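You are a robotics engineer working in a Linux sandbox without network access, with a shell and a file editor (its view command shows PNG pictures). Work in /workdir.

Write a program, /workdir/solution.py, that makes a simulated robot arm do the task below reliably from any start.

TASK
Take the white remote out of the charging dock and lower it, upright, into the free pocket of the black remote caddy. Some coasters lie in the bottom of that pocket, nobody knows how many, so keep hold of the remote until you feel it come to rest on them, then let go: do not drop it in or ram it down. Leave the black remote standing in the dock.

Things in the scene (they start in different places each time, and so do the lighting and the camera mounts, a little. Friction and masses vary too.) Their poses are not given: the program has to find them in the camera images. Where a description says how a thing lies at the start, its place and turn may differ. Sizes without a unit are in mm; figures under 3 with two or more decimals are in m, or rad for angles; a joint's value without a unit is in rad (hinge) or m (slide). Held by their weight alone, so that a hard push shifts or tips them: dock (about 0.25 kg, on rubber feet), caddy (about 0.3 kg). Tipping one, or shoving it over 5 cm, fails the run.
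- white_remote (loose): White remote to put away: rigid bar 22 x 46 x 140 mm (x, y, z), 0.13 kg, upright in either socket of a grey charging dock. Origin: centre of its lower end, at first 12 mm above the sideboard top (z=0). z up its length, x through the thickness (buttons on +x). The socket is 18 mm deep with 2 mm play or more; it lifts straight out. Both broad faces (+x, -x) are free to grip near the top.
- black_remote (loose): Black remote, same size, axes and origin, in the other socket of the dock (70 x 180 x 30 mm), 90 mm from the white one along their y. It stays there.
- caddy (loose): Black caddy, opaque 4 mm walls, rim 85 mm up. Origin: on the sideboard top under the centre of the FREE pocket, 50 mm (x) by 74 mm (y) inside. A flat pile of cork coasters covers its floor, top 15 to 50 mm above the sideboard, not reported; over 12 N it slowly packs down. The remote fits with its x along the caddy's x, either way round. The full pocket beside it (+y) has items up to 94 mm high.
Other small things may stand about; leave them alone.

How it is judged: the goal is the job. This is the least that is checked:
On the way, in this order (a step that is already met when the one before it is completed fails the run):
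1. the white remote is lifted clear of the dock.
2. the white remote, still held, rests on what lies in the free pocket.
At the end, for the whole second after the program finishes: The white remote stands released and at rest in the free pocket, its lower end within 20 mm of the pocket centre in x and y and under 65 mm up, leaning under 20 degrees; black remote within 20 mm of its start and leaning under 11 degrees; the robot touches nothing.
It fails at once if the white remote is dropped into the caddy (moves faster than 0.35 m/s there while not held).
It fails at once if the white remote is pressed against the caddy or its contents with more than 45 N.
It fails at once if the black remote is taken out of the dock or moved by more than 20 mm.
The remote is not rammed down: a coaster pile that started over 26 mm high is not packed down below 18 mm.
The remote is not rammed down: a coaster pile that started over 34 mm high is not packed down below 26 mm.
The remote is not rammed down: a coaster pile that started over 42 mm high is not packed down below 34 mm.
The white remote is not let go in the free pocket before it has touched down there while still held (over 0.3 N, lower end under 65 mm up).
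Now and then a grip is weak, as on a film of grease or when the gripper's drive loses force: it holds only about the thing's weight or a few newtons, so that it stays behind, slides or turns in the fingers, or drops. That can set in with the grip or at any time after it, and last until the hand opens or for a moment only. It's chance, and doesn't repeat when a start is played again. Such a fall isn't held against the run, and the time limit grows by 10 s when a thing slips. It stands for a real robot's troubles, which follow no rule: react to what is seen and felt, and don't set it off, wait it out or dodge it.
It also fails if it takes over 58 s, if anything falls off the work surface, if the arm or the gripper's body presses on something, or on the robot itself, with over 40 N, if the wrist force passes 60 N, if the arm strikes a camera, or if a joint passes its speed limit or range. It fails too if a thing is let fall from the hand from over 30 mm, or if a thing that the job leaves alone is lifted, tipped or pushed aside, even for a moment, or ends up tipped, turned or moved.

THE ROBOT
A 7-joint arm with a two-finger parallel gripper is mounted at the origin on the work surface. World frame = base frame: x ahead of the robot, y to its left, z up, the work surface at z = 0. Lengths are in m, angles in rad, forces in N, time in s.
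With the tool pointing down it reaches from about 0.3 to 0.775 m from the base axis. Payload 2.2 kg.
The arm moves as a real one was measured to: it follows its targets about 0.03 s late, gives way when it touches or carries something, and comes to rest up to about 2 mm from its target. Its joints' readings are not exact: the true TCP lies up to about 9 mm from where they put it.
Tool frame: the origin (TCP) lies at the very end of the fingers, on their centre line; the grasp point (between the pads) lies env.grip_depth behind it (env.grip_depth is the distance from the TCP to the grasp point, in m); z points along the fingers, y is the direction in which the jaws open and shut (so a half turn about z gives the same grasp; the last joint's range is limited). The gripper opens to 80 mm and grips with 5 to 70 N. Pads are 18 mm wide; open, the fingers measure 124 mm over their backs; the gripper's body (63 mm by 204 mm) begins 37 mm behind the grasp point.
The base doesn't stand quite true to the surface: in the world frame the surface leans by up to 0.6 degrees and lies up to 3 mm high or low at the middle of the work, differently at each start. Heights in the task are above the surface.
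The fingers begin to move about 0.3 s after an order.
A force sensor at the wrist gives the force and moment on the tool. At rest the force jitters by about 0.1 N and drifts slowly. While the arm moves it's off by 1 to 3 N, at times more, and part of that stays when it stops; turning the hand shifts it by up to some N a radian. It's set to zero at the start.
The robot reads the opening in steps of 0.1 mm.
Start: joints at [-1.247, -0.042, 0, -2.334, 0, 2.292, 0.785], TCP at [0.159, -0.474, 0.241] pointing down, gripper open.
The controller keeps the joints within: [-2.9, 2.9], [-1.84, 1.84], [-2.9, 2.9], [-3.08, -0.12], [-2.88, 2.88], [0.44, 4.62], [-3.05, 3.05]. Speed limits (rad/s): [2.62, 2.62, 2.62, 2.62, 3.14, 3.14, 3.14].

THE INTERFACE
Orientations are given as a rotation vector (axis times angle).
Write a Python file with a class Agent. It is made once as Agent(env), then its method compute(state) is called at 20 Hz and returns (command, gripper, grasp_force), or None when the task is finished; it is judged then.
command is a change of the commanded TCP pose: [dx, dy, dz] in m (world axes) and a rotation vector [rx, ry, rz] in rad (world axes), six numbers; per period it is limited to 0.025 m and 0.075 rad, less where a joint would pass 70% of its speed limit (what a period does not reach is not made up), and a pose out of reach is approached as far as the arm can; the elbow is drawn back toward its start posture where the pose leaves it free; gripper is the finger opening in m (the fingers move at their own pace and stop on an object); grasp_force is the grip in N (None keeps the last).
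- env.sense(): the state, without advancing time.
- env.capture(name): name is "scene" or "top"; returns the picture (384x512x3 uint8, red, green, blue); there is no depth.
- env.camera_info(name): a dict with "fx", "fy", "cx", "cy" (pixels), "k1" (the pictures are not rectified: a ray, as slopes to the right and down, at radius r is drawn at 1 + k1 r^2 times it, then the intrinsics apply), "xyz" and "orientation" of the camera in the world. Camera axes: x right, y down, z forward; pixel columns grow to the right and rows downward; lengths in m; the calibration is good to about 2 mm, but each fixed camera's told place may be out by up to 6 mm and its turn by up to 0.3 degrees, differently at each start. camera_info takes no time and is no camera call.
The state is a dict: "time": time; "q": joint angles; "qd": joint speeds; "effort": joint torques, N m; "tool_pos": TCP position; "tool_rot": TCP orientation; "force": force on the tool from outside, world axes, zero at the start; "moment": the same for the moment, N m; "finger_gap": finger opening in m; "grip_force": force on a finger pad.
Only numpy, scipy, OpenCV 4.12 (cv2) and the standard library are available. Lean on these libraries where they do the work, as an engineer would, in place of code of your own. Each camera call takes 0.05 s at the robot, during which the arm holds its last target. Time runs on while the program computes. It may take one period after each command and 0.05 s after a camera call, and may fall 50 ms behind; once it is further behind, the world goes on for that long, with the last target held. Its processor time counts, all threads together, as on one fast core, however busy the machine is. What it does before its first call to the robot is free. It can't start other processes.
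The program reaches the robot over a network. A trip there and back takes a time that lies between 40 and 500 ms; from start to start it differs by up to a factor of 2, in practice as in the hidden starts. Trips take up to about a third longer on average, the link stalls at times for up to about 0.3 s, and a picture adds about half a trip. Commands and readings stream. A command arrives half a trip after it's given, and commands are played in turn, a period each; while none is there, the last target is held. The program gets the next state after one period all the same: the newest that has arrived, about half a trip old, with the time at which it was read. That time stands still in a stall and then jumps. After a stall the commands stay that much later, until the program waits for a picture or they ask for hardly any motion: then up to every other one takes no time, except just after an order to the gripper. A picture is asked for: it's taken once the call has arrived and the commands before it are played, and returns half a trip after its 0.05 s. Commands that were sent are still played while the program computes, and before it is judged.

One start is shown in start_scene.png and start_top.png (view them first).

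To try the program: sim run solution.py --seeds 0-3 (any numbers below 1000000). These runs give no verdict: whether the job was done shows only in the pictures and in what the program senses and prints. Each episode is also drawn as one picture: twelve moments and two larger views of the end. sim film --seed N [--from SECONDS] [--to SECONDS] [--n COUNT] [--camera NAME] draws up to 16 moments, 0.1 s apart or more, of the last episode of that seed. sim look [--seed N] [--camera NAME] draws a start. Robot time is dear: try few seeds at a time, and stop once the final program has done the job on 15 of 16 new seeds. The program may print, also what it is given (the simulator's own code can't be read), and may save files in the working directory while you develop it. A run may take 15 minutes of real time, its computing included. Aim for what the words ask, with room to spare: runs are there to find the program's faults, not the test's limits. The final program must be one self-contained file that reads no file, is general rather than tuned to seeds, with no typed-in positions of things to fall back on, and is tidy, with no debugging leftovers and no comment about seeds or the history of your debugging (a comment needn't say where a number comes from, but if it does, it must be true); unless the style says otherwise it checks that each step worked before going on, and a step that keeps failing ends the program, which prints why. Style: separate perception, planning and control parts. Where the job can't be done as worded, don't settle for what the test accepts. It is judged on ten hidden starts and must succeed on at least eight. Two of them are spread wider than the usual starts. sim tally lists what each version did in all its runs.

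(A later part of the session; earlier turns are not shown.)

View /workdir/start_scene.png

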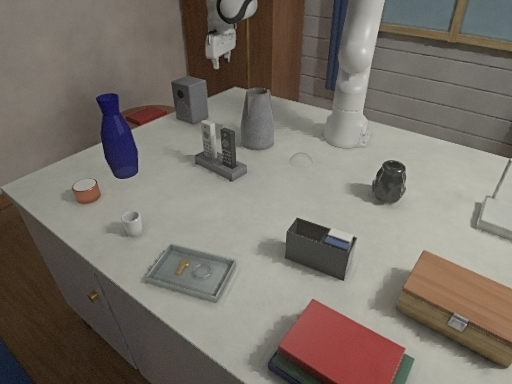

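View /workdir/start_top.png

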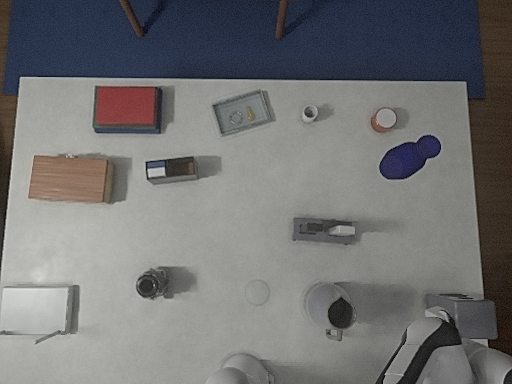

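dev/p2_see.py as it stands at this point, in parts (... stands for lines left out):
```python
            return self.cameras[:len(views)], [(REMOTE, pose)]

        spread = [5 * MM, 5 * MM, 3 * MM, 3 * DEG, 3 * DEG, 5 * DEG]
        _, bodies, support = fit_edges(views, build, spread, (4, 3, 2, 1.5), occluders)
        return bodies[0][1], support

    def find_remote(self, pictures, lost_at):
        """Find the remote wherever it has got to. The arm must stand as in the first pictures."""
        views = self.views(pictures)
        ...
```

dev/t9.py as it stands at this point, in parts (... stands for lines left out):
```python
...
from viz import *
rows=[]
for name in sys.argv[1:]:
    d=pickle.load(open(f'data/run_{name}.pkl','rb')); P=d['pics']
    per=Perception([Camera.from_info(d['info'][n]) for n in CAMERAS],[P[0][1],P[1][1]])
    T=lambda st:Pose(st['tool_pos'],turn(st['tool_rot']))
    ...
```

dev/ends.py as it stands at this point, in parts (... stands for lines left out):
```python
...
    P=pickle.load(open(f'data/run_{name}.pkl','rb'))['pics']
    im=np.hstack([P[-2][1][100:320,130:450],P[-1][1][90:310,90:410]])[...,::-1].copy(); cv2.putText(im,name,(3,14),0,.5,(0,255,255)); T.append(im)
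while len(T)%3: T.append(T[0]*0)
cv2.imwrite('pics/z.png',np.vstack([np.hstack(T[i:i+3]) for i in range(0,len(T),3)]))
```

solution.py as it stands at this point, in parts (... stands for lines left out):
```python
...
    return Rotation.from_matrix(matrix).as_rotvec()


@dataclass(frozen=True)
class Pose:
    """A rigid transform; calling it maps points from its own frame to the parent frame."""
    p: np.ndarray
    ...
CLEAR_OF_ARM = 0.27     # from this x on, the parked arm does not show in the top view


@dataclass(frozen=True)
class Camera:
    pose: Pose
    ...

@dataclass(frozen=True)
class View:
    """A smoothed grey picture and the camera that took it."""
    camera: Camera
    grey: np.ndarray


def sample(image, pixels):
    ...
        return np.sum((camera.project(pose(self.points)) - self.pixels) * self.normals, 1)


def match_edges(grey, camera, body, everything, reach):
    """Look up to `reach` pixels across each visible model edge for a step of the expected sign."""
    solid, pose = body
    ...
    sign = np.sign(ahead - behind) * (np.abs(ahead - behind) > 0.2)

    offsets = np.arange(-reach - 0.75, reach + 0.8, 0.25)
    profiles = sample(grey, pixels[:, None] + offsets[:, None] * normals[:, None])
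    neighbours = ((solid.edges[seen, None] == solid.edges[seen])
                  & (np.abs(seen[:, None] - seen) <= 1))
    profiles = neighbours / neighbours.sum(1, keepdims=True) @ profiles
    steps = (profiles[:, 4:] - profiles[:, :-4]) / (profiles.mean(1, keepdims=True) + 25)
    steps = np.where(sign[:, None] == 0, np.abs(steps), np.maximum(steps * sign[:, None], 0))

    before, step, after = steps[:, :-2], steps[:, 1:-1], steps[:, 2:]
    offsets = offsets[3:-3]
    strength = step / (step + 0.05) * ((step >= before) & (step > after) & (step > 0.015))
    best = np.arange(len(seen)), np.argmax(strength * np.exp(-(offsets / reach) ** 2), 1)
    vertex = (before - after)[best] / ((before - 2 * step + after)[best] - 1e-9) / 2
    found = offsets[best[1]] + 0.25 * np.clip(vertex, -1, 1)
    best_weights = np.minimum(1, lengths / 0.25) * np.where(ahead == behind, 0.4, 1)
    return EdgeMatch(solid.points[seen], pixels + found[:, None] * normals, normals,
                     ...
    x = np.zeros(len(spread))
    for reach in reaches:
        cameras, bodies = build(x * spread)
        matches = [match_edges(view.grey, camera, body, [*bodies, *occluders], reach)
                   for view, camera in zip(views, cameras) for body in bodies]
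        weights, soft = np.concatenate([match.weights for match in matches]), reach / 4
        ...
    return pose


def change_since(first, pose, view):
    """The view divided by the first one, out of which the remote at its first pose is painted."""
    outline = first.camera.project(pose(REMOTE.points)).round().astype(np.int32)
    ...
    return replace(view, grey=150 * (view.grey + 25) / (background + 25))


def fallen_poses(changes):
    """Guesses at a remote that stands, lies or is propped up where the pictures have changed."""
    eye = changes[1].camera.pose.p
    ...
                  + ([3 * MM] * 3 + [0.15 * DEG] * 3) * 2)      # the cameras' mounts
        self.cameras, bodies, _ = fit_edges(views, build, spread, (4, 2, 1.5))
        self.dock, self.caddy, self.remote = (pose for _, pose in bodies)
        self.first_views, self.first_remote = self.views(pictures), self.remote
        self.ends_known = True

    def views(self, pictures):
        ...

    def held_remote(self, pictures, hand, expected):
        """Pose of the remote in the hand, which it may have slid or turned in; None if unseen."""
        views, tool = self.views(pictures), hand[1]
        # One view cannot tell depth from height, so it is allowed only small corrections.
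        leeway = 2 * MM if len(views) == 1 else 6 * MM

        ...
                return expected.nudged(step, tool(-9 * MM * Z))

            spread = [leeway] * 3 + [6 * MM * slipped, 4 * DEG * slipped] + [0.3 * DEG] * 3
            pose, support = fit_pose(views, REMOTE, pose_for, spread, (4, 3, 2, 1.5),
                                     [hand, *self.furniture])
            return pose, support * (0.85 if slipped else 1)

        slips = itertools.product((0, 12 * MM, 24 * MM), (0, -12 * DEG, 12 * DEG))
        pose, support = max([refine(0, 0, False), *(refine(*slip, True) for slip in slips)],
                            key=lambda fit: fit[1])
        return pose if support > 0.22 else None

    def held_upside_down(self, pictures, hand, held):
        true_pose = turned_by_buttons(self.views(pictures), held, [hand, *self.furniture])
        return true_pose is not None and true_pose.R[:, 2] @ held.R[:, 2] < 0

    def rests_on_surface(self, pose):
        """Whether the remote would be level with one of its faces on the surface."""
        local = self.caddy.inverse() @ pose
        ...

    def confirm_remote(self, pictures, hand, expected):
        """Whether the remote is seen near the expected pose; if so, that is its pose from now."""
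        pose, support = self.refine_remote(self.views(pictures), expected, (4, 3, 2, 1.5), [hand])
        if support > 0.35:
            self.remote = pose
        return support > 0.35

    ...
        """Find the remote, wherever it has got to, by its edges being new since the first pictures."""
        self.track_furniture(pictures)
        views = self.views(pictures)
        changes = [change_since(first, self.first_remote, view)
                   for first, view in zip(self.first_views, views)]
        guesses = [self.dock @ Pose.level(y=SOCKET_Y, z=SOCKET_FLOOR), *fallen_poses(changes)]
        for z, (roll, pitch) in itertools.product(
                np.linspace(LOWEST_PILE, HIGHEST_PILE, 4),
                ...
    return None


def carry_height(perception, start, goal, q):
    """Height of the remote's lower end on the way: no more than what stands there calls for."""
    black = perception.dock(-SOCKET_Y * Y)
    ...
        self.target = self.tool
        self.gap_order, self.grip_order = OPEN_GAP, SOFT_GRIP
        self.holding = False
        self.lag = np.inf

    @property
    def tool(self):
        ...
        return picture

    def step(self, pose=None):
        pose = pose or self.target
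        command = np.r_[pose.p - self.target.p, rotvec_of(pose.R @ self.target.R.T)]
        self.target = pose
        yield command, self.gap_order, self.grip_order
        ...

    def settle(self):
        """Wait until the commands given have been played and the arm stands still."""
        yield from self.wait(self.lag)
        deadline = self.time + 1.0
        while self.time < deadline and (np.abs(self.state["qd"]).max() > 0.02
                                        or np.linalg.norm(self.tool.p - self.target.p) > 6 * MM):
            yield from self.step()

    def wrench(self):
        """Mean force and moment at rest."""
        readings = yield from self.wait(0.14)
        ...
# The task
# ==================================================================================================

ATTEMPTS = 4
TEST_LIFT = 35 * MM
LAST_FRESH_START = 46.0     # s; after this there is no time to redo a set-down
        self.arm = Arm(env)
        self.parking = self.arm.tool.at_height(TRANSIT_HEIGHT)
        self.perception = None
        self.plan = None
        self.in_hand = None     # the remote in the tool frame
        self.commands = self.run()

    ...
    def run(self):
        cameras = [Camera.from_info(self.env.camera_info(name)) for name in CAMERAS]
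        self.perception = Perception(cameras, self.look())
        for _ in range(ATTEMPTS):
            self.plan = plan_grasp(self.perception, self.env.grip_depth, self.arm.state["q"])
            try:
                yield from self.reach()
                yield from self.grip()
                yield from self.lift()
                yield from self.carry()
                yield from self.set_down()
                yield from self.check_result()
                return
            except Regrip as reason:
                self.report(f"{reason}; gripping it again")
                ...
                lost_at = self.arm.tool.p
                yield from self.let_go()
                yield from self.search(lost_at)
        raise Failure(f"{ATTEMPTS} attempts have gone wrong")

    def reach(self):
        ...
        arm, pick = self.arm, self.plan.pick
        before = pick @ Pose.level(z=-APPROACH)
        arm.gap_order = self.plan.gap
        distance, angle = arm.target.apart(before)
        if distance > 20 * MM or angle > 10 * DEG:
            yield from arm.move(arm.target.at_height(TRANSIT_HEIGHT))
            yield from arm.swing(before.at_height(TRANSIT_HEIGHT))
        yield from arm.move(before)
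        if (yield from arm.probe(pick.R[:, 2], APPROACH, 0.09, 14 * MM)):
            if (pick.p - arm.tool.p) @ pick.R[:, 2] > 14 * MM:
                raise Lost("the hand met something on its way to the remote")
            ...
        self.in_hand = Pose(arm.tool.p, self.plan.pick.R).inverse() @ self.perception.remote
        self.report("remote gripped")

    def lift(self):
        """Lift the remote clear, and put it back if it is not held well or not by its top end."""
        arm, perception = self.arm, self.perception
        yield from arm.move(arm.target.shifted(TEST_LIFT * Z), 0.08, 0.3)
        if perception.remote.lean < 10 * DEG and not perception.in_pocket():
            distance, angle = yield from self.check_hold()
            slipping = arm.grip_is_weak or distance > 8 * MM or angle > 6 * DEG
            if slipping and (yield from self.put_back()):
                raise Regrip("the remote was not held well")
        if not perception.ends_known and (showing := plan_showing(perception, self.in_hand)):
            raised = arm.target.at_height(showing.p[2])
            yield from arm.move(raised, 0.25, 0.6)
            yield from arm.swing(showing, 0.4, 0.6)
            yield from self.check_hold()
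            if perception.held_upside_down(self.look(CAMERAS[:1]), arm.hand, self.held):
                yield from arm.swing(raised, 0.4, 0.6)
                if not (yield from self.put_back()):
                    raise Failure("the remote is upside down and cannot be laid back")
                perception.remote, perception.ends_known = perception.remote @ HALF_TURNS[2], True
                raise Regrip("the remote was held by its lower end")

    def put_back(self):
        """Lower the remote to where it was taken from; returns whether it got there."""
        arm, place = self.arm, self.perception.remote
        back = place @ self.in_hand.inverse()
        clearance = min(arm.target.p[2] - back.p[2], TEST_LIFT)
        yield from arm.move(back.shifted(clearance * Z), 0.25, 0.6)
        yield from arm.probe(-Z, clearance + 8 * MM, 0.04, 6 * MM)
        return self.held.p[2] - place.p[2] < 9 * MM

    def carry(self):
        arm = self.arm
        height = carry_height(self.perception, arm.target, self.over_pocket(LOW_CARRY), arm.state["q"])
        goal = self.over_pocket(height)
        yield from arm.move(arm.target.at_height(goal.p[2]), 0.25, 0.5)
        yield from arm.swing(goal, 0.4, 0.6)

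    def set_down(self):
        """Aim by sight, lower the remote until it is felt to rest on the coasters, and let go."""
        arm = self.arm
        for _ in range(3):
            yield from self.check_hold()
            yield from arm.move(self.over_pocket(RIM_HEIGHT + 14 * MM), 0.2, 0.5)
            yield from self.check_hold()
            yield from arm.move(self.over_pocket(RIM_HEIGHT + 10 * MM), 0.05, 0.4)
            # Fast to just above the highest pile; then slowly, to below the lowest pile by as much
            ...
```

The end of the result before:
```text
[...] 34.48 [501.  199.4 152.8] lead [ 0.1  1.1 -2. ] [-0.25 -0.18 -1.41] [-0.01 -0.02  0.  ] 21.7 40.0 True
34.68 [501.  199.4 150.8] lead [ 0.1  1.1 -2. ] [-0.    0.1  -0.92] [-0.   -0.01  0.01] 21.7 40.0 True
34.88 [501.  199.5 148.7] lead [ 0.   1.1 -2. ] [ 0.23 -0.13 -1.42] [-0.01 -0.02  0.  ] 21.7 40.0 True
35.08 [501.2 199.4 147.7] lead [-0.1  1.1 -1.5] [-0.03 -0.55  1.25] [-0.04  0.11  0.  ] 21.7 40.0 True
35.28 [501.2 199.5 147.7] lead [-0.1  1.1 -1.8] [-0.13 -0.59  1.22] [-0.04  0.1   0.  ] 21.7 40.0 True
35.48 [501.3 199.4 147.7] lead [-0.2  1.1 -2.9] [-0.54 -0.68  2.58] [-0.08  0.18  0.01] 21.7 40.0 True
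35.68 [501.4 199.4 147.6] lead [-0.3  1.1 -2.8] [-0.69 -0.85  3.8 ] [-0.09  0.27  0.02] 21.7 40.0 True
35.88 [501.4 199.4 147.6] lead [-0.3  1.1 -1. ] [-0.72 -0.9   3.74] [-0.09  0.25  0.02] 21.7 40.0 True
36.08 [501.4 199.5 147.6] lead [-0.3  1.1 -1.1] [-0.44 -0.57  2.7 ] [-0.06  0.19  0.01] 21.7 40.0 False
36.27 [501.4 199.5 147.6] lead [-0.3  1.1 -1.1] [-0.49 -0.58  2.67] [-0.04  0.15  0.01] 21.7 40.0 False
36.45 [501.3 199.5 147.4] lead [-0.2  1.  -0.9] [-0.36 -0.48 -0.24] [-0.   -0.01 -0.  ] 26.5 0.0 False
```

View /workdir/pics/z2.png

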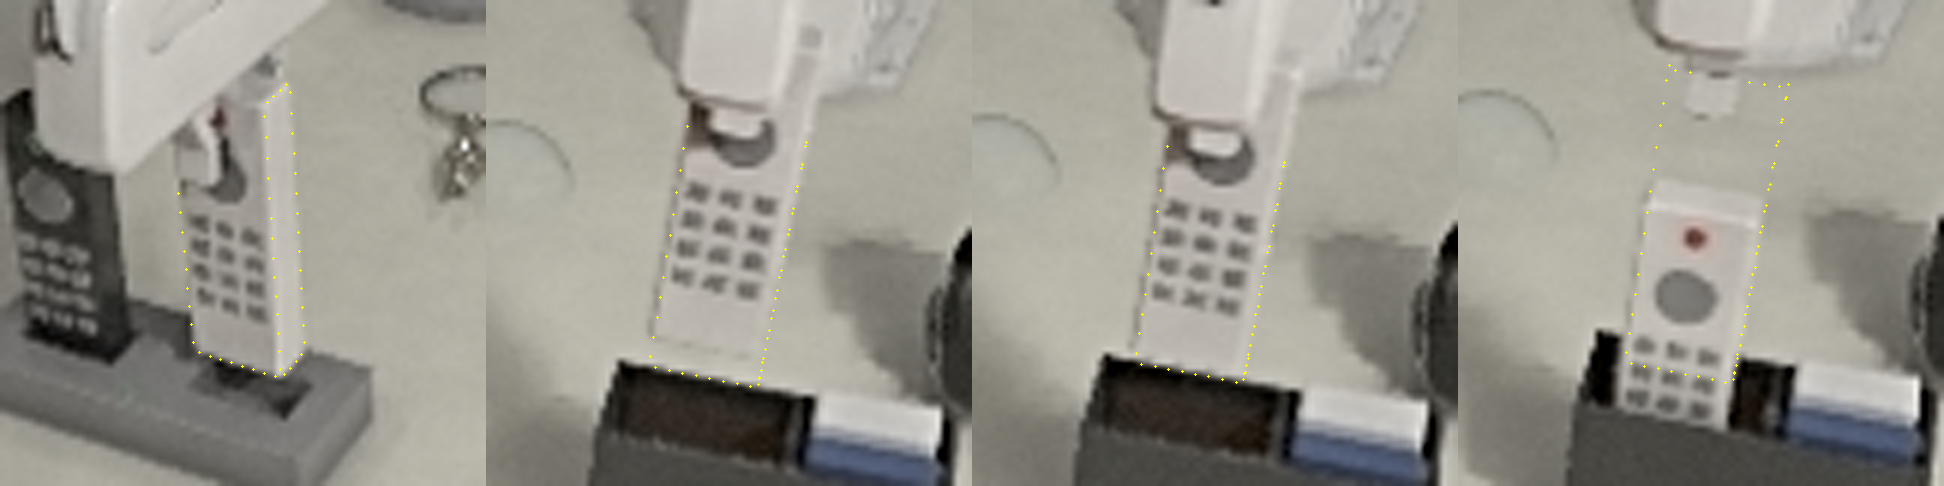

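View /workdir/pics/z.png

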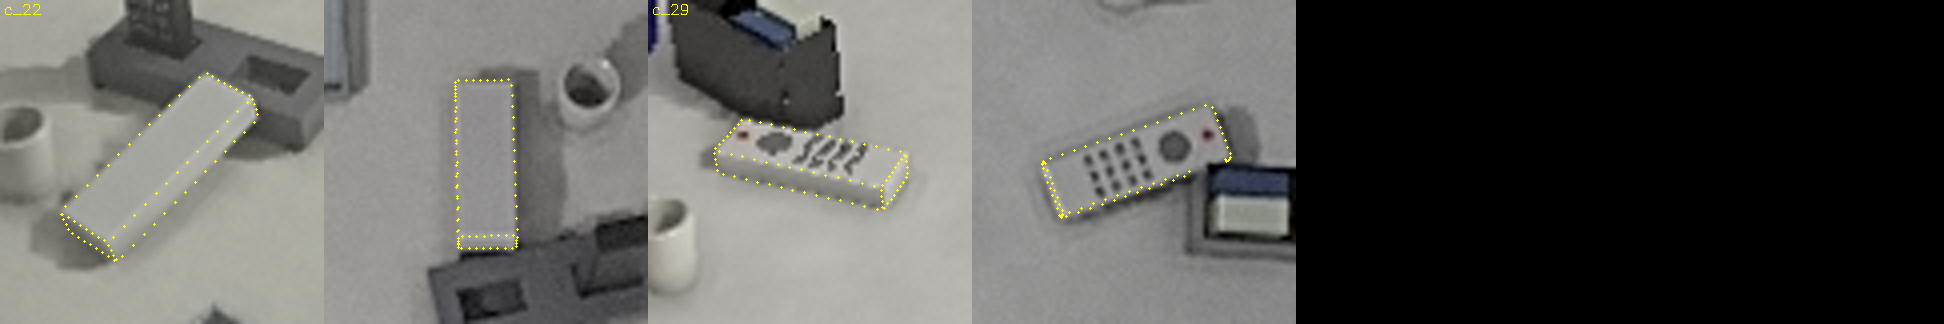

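```bash
cd /workdir; python3 - <<'E'
p='solution.py'; s=open(p).read()
def rep(a,b):
    global s
    assert s.count(a)==1,(s.count(a),a); s=s.replace(a,b)
def between(a,b,new):
    global s
    i=s.index(a); j=s.index(b,i); s=s[:i]+new+s[j:]
rep('''    """A smoothed grey picture and the camera that took it."""
    camera: Camera
    grey: np.ndarray
''','''    """A smoothed grey picture, the camera that took it, and where its edges are to be ignored."""
    camera: Camera
    grey: np.ndarray
    ignore: np.ndarray = None
''')
rep("def match_edges(grey, camera,","def match_edges(view, camera,")
rep("match_edges(view.grey, camera,","match_edges(view, camera,")
rep('''    profiles = sample(grey, pixels[:, None] + offsets[:, None] * normals[:, None])
''','''    lines = pixels[:, None] + offsets[:, None] * normals[:, None]
''')
rep("keepdims=True) @ profiles","keepdims=True) @ sample(view.grey, lines)")
rep('''(step > 0.015))
''','''(step > 0.015))
    if view.ignore is not None:
        strength *= 1 - sample(view.ignore, lines[:, 3:-3])
''')
between("def change_since","def fallen_poses",'''def painted_out(view, pose):
    """The view's picture without the remote that is at this pose."""
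    outline = view.camera.project(pose(REMOTE.points)).round().astype(np.int32)
    mask = cv2.fillConvexPoly(np.zeros(view.grey.shape, np.uint8), cv2.convexHull(outline), 1)
    return cv2.inpaint(view.grey, cv2.dilate(mask, np.ones((5, 5))), 3, cv2.INPAINT_NS)


def strong_edges(grey):
    """1 at and next to the picture's strong edges, 0 elsewhere."""
    slope = np.hypot(*np.gradient(np.log(grey + 25)))
    return cv2.dilate((slope > 0.08).astype(np.float32), np.ones((3, 3)))


''')
rep('''        self.first_views, self.first_remote = self.views(pictures), self.remote
''','''        self.backgrounds = [painted_out(view, self.remote) for view in self.views(pictures)]
        self.background_edges = [strong_edges(background) for background in self.backgrounds]
''')
rep('''        changes = [change_since(first, self.first_remote, view)
                   for first, view in zip(self.first_views, views)]
''','''        changes = [replace(view, grey=150 * (view.grey + 25) / (background + 25))
                   for view, background in zip(views, self.backgrounds)]
''')
rep('''        views, tool = self.views(pictures), hand[1]
''','''        views = [replace(view, ignore=edges)
                 for view, edges in zip(self.views(pictures), self.background_edges)]
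        tool, occluders = hand[1], [hand, *self.furniture]
''')
rep('''(4, 3, 2, 1.5),
                                     [hand, *self.furniture])
            return pose, support * (0.85 if slipped else 1)
''','''(4, 3, 2, 1.5), occluders)
            buttons = max(button_match(views, pose @ half, occluders) for half in HALF_TURNS[:2])
            return pose, (support + buttons / 2) * (0.85 if slipped else 1)
''')
rep('''        pose, support = max([refine(0, 0, False)''','''        pose, quality = max([refine(0, 0, False)''')
rep("return pose if support > 0.22 else None","return pose if quality > 0.22 else None")
between("    def held_upside_down","    def rests_on_surface",'''    def read_buttons(self, pictures, hand, held):
        """The true pose of a held remote whose ends may have been guessed the wrong way round."""
        self.ends_known = True
        return turned_by_buttons(self.views(pictures), held, [hand, *self.furniture]) or held

    def clutter(self, points):
        """Share of the points at which the top camera first saw anything but bare surface."""
        return sample(self.background_edges[1], self.cameras[1].project(points[None])).mean()

''')
between("@dataclass\nclass GraspPlan","def carry_height",'''@dataclass
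class GraspPlan:
    pick: Pose          # the tool, gripping the remote where it is
    width: float        # the remote between the jaws
    seat: Pose = None   # the remote, upright in the caddy's frame; None if it is only to be shifted

    @property
    def gap(self):
        """The opening to come in with."""
        return min(OPEN_GAP, self.width + 44 * MM)


class Planner:
    """Chooses grips and places that the arm can reach without meeting the dock or the caddy."""

    def __init__(self, perception, grip_depth):
        self.perception = perception
        self.grip_depth = grip_depth

    def grasp(self, q):
        """A grip for the pocket if there is one, else one to shift the remote to a better place."""
        perception, remote = self.perception, self.perception.remote
        ready = remote.lean < 45 * DEG or (perception.ends_known and self.crowding(remote) < 0.02)
        plan = (ready and self.grasp_for_pocket(remote, q)) or self.grasp_for_shift(remote, q)
        if not plan:
            raise Failure("the remote is where the hand cannot take hold of it")
        return plan

    def grasp_for_pocket(self, remote, q):
        """An upright remote is taken from above by its broad faces. For a fallen one the hand
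        leans about its jaws, so that the turn to upright is shared between picking and placing."""
        options = []
        for quarter, angle in itertools.product(range(4), np.arange(-75, 76, 15) * DEG):
            axes = turn(quarter * np.pi / 2 * Z) @ turn(np.pi * X) @ turn(angle * Y)
            grip = self.grip_at(REMOTE_SIZE[2] - GRIP_FROM_TOP, axes)
            width, pick = REMOTE_SIZE[1 - quarter % 2], remote @ grip
            if tilt(pick) < 62 * DEG and abs(pick.R[2, 1]) < 0.65:
                options.append((tilt(pick) ** 2 + angle ** 2 + 10 * width, grip, width))

        best_cost, best = np.inf, None
        for cost, grip, width in sorted(options, key=lambda option: option[0]):
            if cost > best_cost:
                break
            plan, pick_joints = self.try_pick(remote @ grip, width)
            for seat in (Pose.level(), Pose.level(yaw=np.pi)) if plan else ():
                low, high = (self.perception.caddy @ seat.at_height(z) @ grip
                             for z in (LOWEST_PILE, HIGH_CARRY))
                place_joints = self.joints_for([low, high], plan.gap)
                if place_joints is not None:
                    total = (cost + 0.01 * np.abs(pick_joints - q).max()
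                             + 0.03 * np.abs(place_joints - pick_joints).max())
                    if total < best_cost:
                        best_cost, best = total, replace(plan, seat=seat)
        return best

    def grasp_for_shift(self, remote, q):
        """A grip from above across a fallen remote, as near its middle as there is room."""
        up = upper_face(remote)
        for along in np.array([70, 50, 90, 30, 110, 15, 125]) * MM:
            grips = (self.grip_at(along, np.column_stack([ahead, np.cross(-up, ahead), -up]))
                     for ahead in (Z, -Z))
            tries = [self.try_pick(remote @ grip, REMOTE_SIZE @ np.abs(grip.R[:, 1]))
                     for grip in grips if tilt(remote @ grip) < 62 * DEG]
            if plans := [(abs(joints[6] - q[6] / 4), plan) for plan, joints in tries if plan]:
                return min(plans, key=lambda option: option[0])[1]
        return None

    def showing(self, in_hand):
        """A tool pose that holds the remote upright above its place, its face to the scene camera."""
        x, y, _ = place = self.perception.remote(REMOTE_MIDDLE)
        sight = self.perception.cameras[0].pose.p - place
        for aside in np.array([0, -25, 25, -50, 50]) * DEG:
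            upright = Pose.level(x, y, yaw=np.arctan2(sight[1], sight[0]) + aside)
            for way_up in HALF_TURNS[0], HALF_TURNS[2]:
                tool = (upright @ way_up @ in_hand.inverse()).at_height(TRANSIT_HEIGHT)
                if tool_to_joints(tool) is not None:
                    return tool
        raise Failure("the remote's buttons cannot be shown to the camera")

    def resting_place(self, in_hand, q):
        """A clear place to lay the held remote, from which it can be gripped for the pocket."""
        up = -in_hand.R[2].round()
        lying = Pose(REMOTE_SIZE @ np.abs(up) / 2 * Z, np.array([Z, np.cross(up, Z), up]))
        lying = lying @ Pose.level(z=-REMOTE_MIDDLE[2])
        places = [Pose.level(radius * np.cos(bearing), radius * np.sin(bearing),
                             self.perception.caddy.p[2], bearing + yaw) @ lying
                  for radius in np.arange(0.42, 0.68, 0.04) for bearing in np.arange(-40, 41, 5) * DEG
                  for yaw in np.arange(90, 271, 30) * DEG]

        def cost(place):
            return self.crowding(place) + 0.03 * np.linalg.norm(place.p - self.perception.remote.p)

        for place in sorted(places, key=cost)[:25]:
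            tool = place @ in_hand.inverse()
            if (self.joints_for([tool, tool.at_height(TRANSIT_HEIGHT)], OPEN_GAP) is not None
                    and self.grasp_for_pocket(place, q)):
                return place
        raise Failure("there is no clear place to lay the remote down")

    def crowding(self, remote):
        """How much stands where a fallen remote lies and where the hand would lean to take it."""
        along, across = np.mgrid[-0.02:0.34:0.012, -0.11:0.111:0.011].reshape(2, -1)
        height = np.maximum(0, along - REMOTE_SIZE[2]) / 2
        ground = Pose.level(*remote.p[:2], yaw=np.arctan2(remote.R[1, 2], remote.R[0, 2]))
        return self.perception.clutter(ground(np.column_stack([along, across, height])))

    def grip_at(self, along, axes):
        """The tool in the remote's frame, its pads this far along the remote."""
        return Pose(along * Z + self.grip_depth * axes[:, 2], axes)

    def try_pick(self, pick, width):
        """A plan for this grip, kept off the surface, and its joint angles; or two Nones."""
        plan = GraspPlan(pick, width)
        lowest = (self.perception.caddy.inverse() @ pick)(hand_solid(plan.gap).points)[:, 2].min()
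        plan.pick = pick.shifted(max(0, 3 * MM - lowest) * Z)
        way_in = [plan.pick @ Pose.level(z=-back) for back in (0, APPROACH)]
        joints = self.joints_for([*way_in, way_in[-1].at_height(TRANSIT_HEIGHT)], plan.gap)
        return (None, None) if joints is None else (plan, joints)

    def joints_for(self, tools, gap):
        """Joint angles for the first tool pose if all are clear and within reach, else None."""
        hand = hand_solid(gap)
        for tool, (solid, pose) in itertools.product(tools, self.perception.furniture):
            relative = pose.inverse() @ tool
            if (solid.contains(relative(hand.points), 3 * MM).any()
                    or hand.contains(relative.inverse()(solid.points), 3 * MM).any()):
                return None
        joints = tool_to_joints(tools[0])
        if joints is None or tool_to_joints(tools[-1]) is None:
            return None
        return joints

''')
between("def carry_height","# =====",'''    def carry_height(self, start, goal, q):
        """Height of the remote's lower end on the way: no more than what stands there calls for."""
        black = self.perception.dock(-SOCKET_Y * Y)
        path = swing_path(start, goal, q, 1, 2)
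        nearest = min(np.linalg.norm((pose.p - black)[:2]) for pose in path)
        low_is_clear = nearest > 80 * MM and max(tilt(start), tilt(goal)) < 10 * DEG
        return LOW_CARRY if low_is_clear else HIGH_CARRY


''')
rep('''@dataclass
class GraspPlan''','''def upper_face(remote):
    """Normal, in its own frame, of the long face that a fallen remote turns upward."""
    return max((X, -X, Y, -Y), key=lambda normal: remote.R[2] @ normal)


@dataclass
class GraspPlan''')
# control
rep("        self.lag = np.inf\n","        self.settled = True\n        self.lag = np.inf\n")
rep('''        pose = pose or self.target
''','''        self.settled &= pose is None
        pose = pose or self.target
''')
between("        yield from self.wait(self.lag)\n        deadline","    def wrench",'''        if self.settled:
            return
        yield from self.wait(self.lag)
        deadline = self.time + 1.0
        while not self.settled and self.time < deadline:
            before = self.tool.p
            yield from self.wait(PERIOD / 2)
            self.settled = (np.linalg.norm(self.tool.p - before) < 0.25 * MM
                            and np.linalg.norm(self.tool.p - self.target.p) < 6 * MM)

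''')
# task
rep("ATTEMPTS = 4","ATTEMPTS = 6")
rep("        self.plan = None\n","        self.planner = None\n        self.plan = None\n")
rep('''        for _ in range(ATTEMPTS):
            self.plan = plan_grasp(self.perception, self.env.grip_depth, self.arm.state["q"])
''','''        self.planner = Planner(self.perception, self.env.grip_depth)
        for _ in range(ATTEMPTS):
            self.plan = self.planner.grasp(self.arm.state["q"])
''')
rep('''                yield from self.lift()
''','''                yield from self.lift()
                if self.plan.seat is None:
                    yield from self.shift()
                    continue
''')
rep("has gone wrong" if "has gone wrong" in s else 'f"{ATTEMPTS} attempts have gone wrong"','f"the remote is not in the pocket after {ATTEMPTS} grips"')
rep('''        distance, angle = arm.target.apart(before)
        if distance > 20 * MM or angle > 10 * DEG:
            yield from arm.move(arm.target.at_height(TRANSIT_HEIGHT))
            yield from arm.swing(before.at_height(TRANSIT_HEIGHT))
''','''        distance, angle = arm.target.apart(before)
        if distance > 20 * MM or angle > 10 * DEG:
            height = TRANSIT_HEIGHT if distance > 0.15 else HIGH_CARRY
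            yield from arm.move(arm.target.at_height(max(height, arm.target.p[2])))
            yield from arm.swing(before.at_height(max(height, before.p[2])))
''')
between("    def lift(self)","    def set_down",'''    def lift(self):
        """Lift the remote clear; if it stood in the dock and is not held well, put it back."""
        arm, perception = self.arm, self.perception
        yield from arm.move(arm.target.shifted(TEST_LIFT * Z), 0.08, 0.3)
        if perception.remote.lean < 10 * DEG and not perception.in_pocket():
            distance, angle = yield from self.check_hold()
            slipping = arm.grip_is_weak or distance > 8 * MM or angle > 6 * DEG
            if slipping and (yield from self.put_down(perception.remote)):
                raise Regrip("the remote was not held well")

    def shift(self):
        """Lay a fallen remote in a clear place, having read from its buttons which end is up."""
        arm, perception = self.arm, self.perception
        yield from arm.move(arm.target.at_height(HIGH_CARRY + 30 * MM), 0.3, 0.8)
        if not perception.ends_known:
            yield from arm.swing(self.planner.showing(self.in_hand))
            yield from self.check_hold()
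            held = perception.read_buttons(self.look(CAMERAS[:1]), arm.hand, self.held)
            self.in_hand = arm.tool.inverse() @ held
        place = self.planner.resting_place(self.in_hand, arm.state["q"])
        yield from arm.swing((place @ self.in_hand.inverse()).at_height(HIGH_CARRY + 30 * MM))
        if not (yield from self.put_down(place)):
            raise Failure("the remote meets something where it is to be laid down")
        perception.remote = replace(place, p=np.r_[self.held.p[:2], place.p[2]])
        self.report("remote laid in a clear place")
        yield from self.let_go()

    def put_down(self, place):
        """Lower the remote until it is felt to rest; returns whether that is at this pose."""
        arm = self.arm
        tool = place @ self.in_hand.inverse()
        clearance = np.clip(arm.target.p[2] - tool.p[2], 0, 22 * MM)
        yield from arm.move(tool.shifted(clearance * Z), 0.25, 0.8)
        yield from arm.probe(-Z, clearance + 10 * MM, 0.04, 6 * MM)
        return self.held.p[2] - place.p[2] < 9 * MM

    def carry(self):
        arm = self.arm
        height = self.planner.carry_height(arm.target, self.over_pocket(LOW_CARRY), arm.state["q"])
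        goal = self.over_pocket(height)
        yield from arm.move(arm.target.at_height(goal.p[2]), 0.25, 0.5)
        yield from arm.swing(goal, 0.4, 0.6)

''')
open(p,'w').write(s)
E
cat > dev/t13.py <<'E'
import sys,pickle,time; sys.path.insert(0,'dev'); sys.path.insert(0,'.')
from solution import *
np.set_printoptions(precision=3,suppress=True,linewidth=200)
ims=[]
for name in sys.argv[1:]:
    d=pickle.load(open(f'data/run_{name}.pkl','rb')); P=d['pics']; print(name,end=' ')
    per=Perception([Camera.from_info(d['info'][n]) for n in CAMERAS],[P[0][1],P[1][1]])
    k=[i for i,p in enumerate(P) if p[0]=='top'][1]
    h=[l[0] for l in d['log'] if l[4] and l[0]['time']<P[k][2]['time']]; lost=h[-5]['tool_pos']
    per.find_remote([P[k-1][1],P[k][1]],lost); pl=Planner(per,.0088); q=P[k][2]['q']
    im=P[k][1][...,::-1].copy(); im[per.background_edges[1]>0]//=2
    def draw(so,p,c):
        for u in per.cameras[1].project(p(so.points)): cv2.circle(im,tuple(u.round().astype(int)),0,c,-1)
    t=time.process_time()
    try:
        g=pl.grasp(q); print('crowd %.3f'%pl.crowding(per.remote),'shift' if g.seat is None else 'direct',round(tilt(g.pick)/DEG),tool_to_joints(g.pick)); draw(hand_solid(g.gap),g.pick,(0,0,255))
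        if g.seat is None:
            ih=g.pick.inverse()@per.remote
            if not per.ends_known: print('   show',tool_to_joints(pl.showing(ih)))
            r=pl.resting_place(ih,q); g=pl.grasp_for_pocket(r,q); print('   rest',r.p,pl.crowding(r),round(tilt(g.pick)/DEG),tool_to_joints(g.pick)); draw(REMOTE,r,(0,255,255)); draw(hand_solid(g.gap),g.pick,(0,255,0))
    except Failure as e: print(e)
    print('   t',time.process_time()-t); ims.append(im)
cv2.imwrite('pics/z.png',np.vstack([np.hstack(ims[:4]),np.hstack(ims[4:8])]))
E
OMP_NUM_THREADS=1 python3 dev/t13.py b_22 b_23 b_24 b_25 b_29 b_31 c_22 c_29; python3 dev/t9.py c_9 b_20 c_10 a_7
```

View /workdir/pics/z.png

View /workdir/pics/z2.png

```text
b_22 crowd 0.119 shift 0 [ 0.279  0.736  0.    -1.88   0.001  2.618 -0.386]
   show [ 0.155  0.475 -0.001 -2.323 -0.348  4.388  0.901]
   rest [ 0.537 -0.229  0.009] 0.0 45 [-0.824  0.774  0.038 -1.829  0.891  2.123  1.413]
   t 0.5902194069999998
b_23 crowd 0.177 shift 0 [ 0.064  0.715 -0.    -1.876 -0.     2.589 -0.776]
   rest [0.488 0.043 0.024] 0.0 30 [ 0.087  0.582 -0.    -2.899 -0.     4.005  0.785]
   t 0.7191992159999998
b_24 the remote is where the hand cannot take hold of it
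   t 0.12720236899999993
b_25 crowd 0.144 shift 0 [-0.98   0.658 -0.    -2.032 -0.005  2.69  -0.609]
   show [-1.442  0.65   0.126 -1.528  1.128  1.107  1.672]
   rest [ 0.424 -0.176  0.01 ] 0.0 45 [ 1.399  1.078 -0.846 -2.648  0.774  3.081  2.053]
   t 0.6583544430000003
b_29 crowd 0.200 shift 0 [-0.249  0.83   0.    -1.689  0.003  2.521 -0.747]
   show [-0.802  0.428  0.291 -1.9    1.603  1.779  1.6  ]
   rest [0.488 0.043 0.012] 0.0050403224 15 [ 0.087  0.436 -0.    -2.85  -0.     3.548  0.785]
   t 1.0521789950000002
b_31 the remote is where the hand cannot take hold of it
   t 0.21504109199999988
c_22 crowd 0.326 shift 12 [-0.098  0.977 -0.002 -1.291 -0.028  2.056  0.701]
   show [-0.507  0.543  0.202 -1.71   1.71   1.897 -1.5  ]
   rest [ 0.537 -0.229  0.009] 0.0 45 [-0.824  0.774  0.038 -1.829  0.891  2.123  1.413]
   t 0.8376242319999996
c_29 crowd 0.192 shift 0 [-0.239  0.734 -0.    -1.882 -0.002  2.616 -1.33 ]
   rest [0.488 0.043 0.012] 0.0050403224 30 [ 0.087  0.634  0.    -2.875  0.     4.033  0.785]
   t 0.6772000600000005
```

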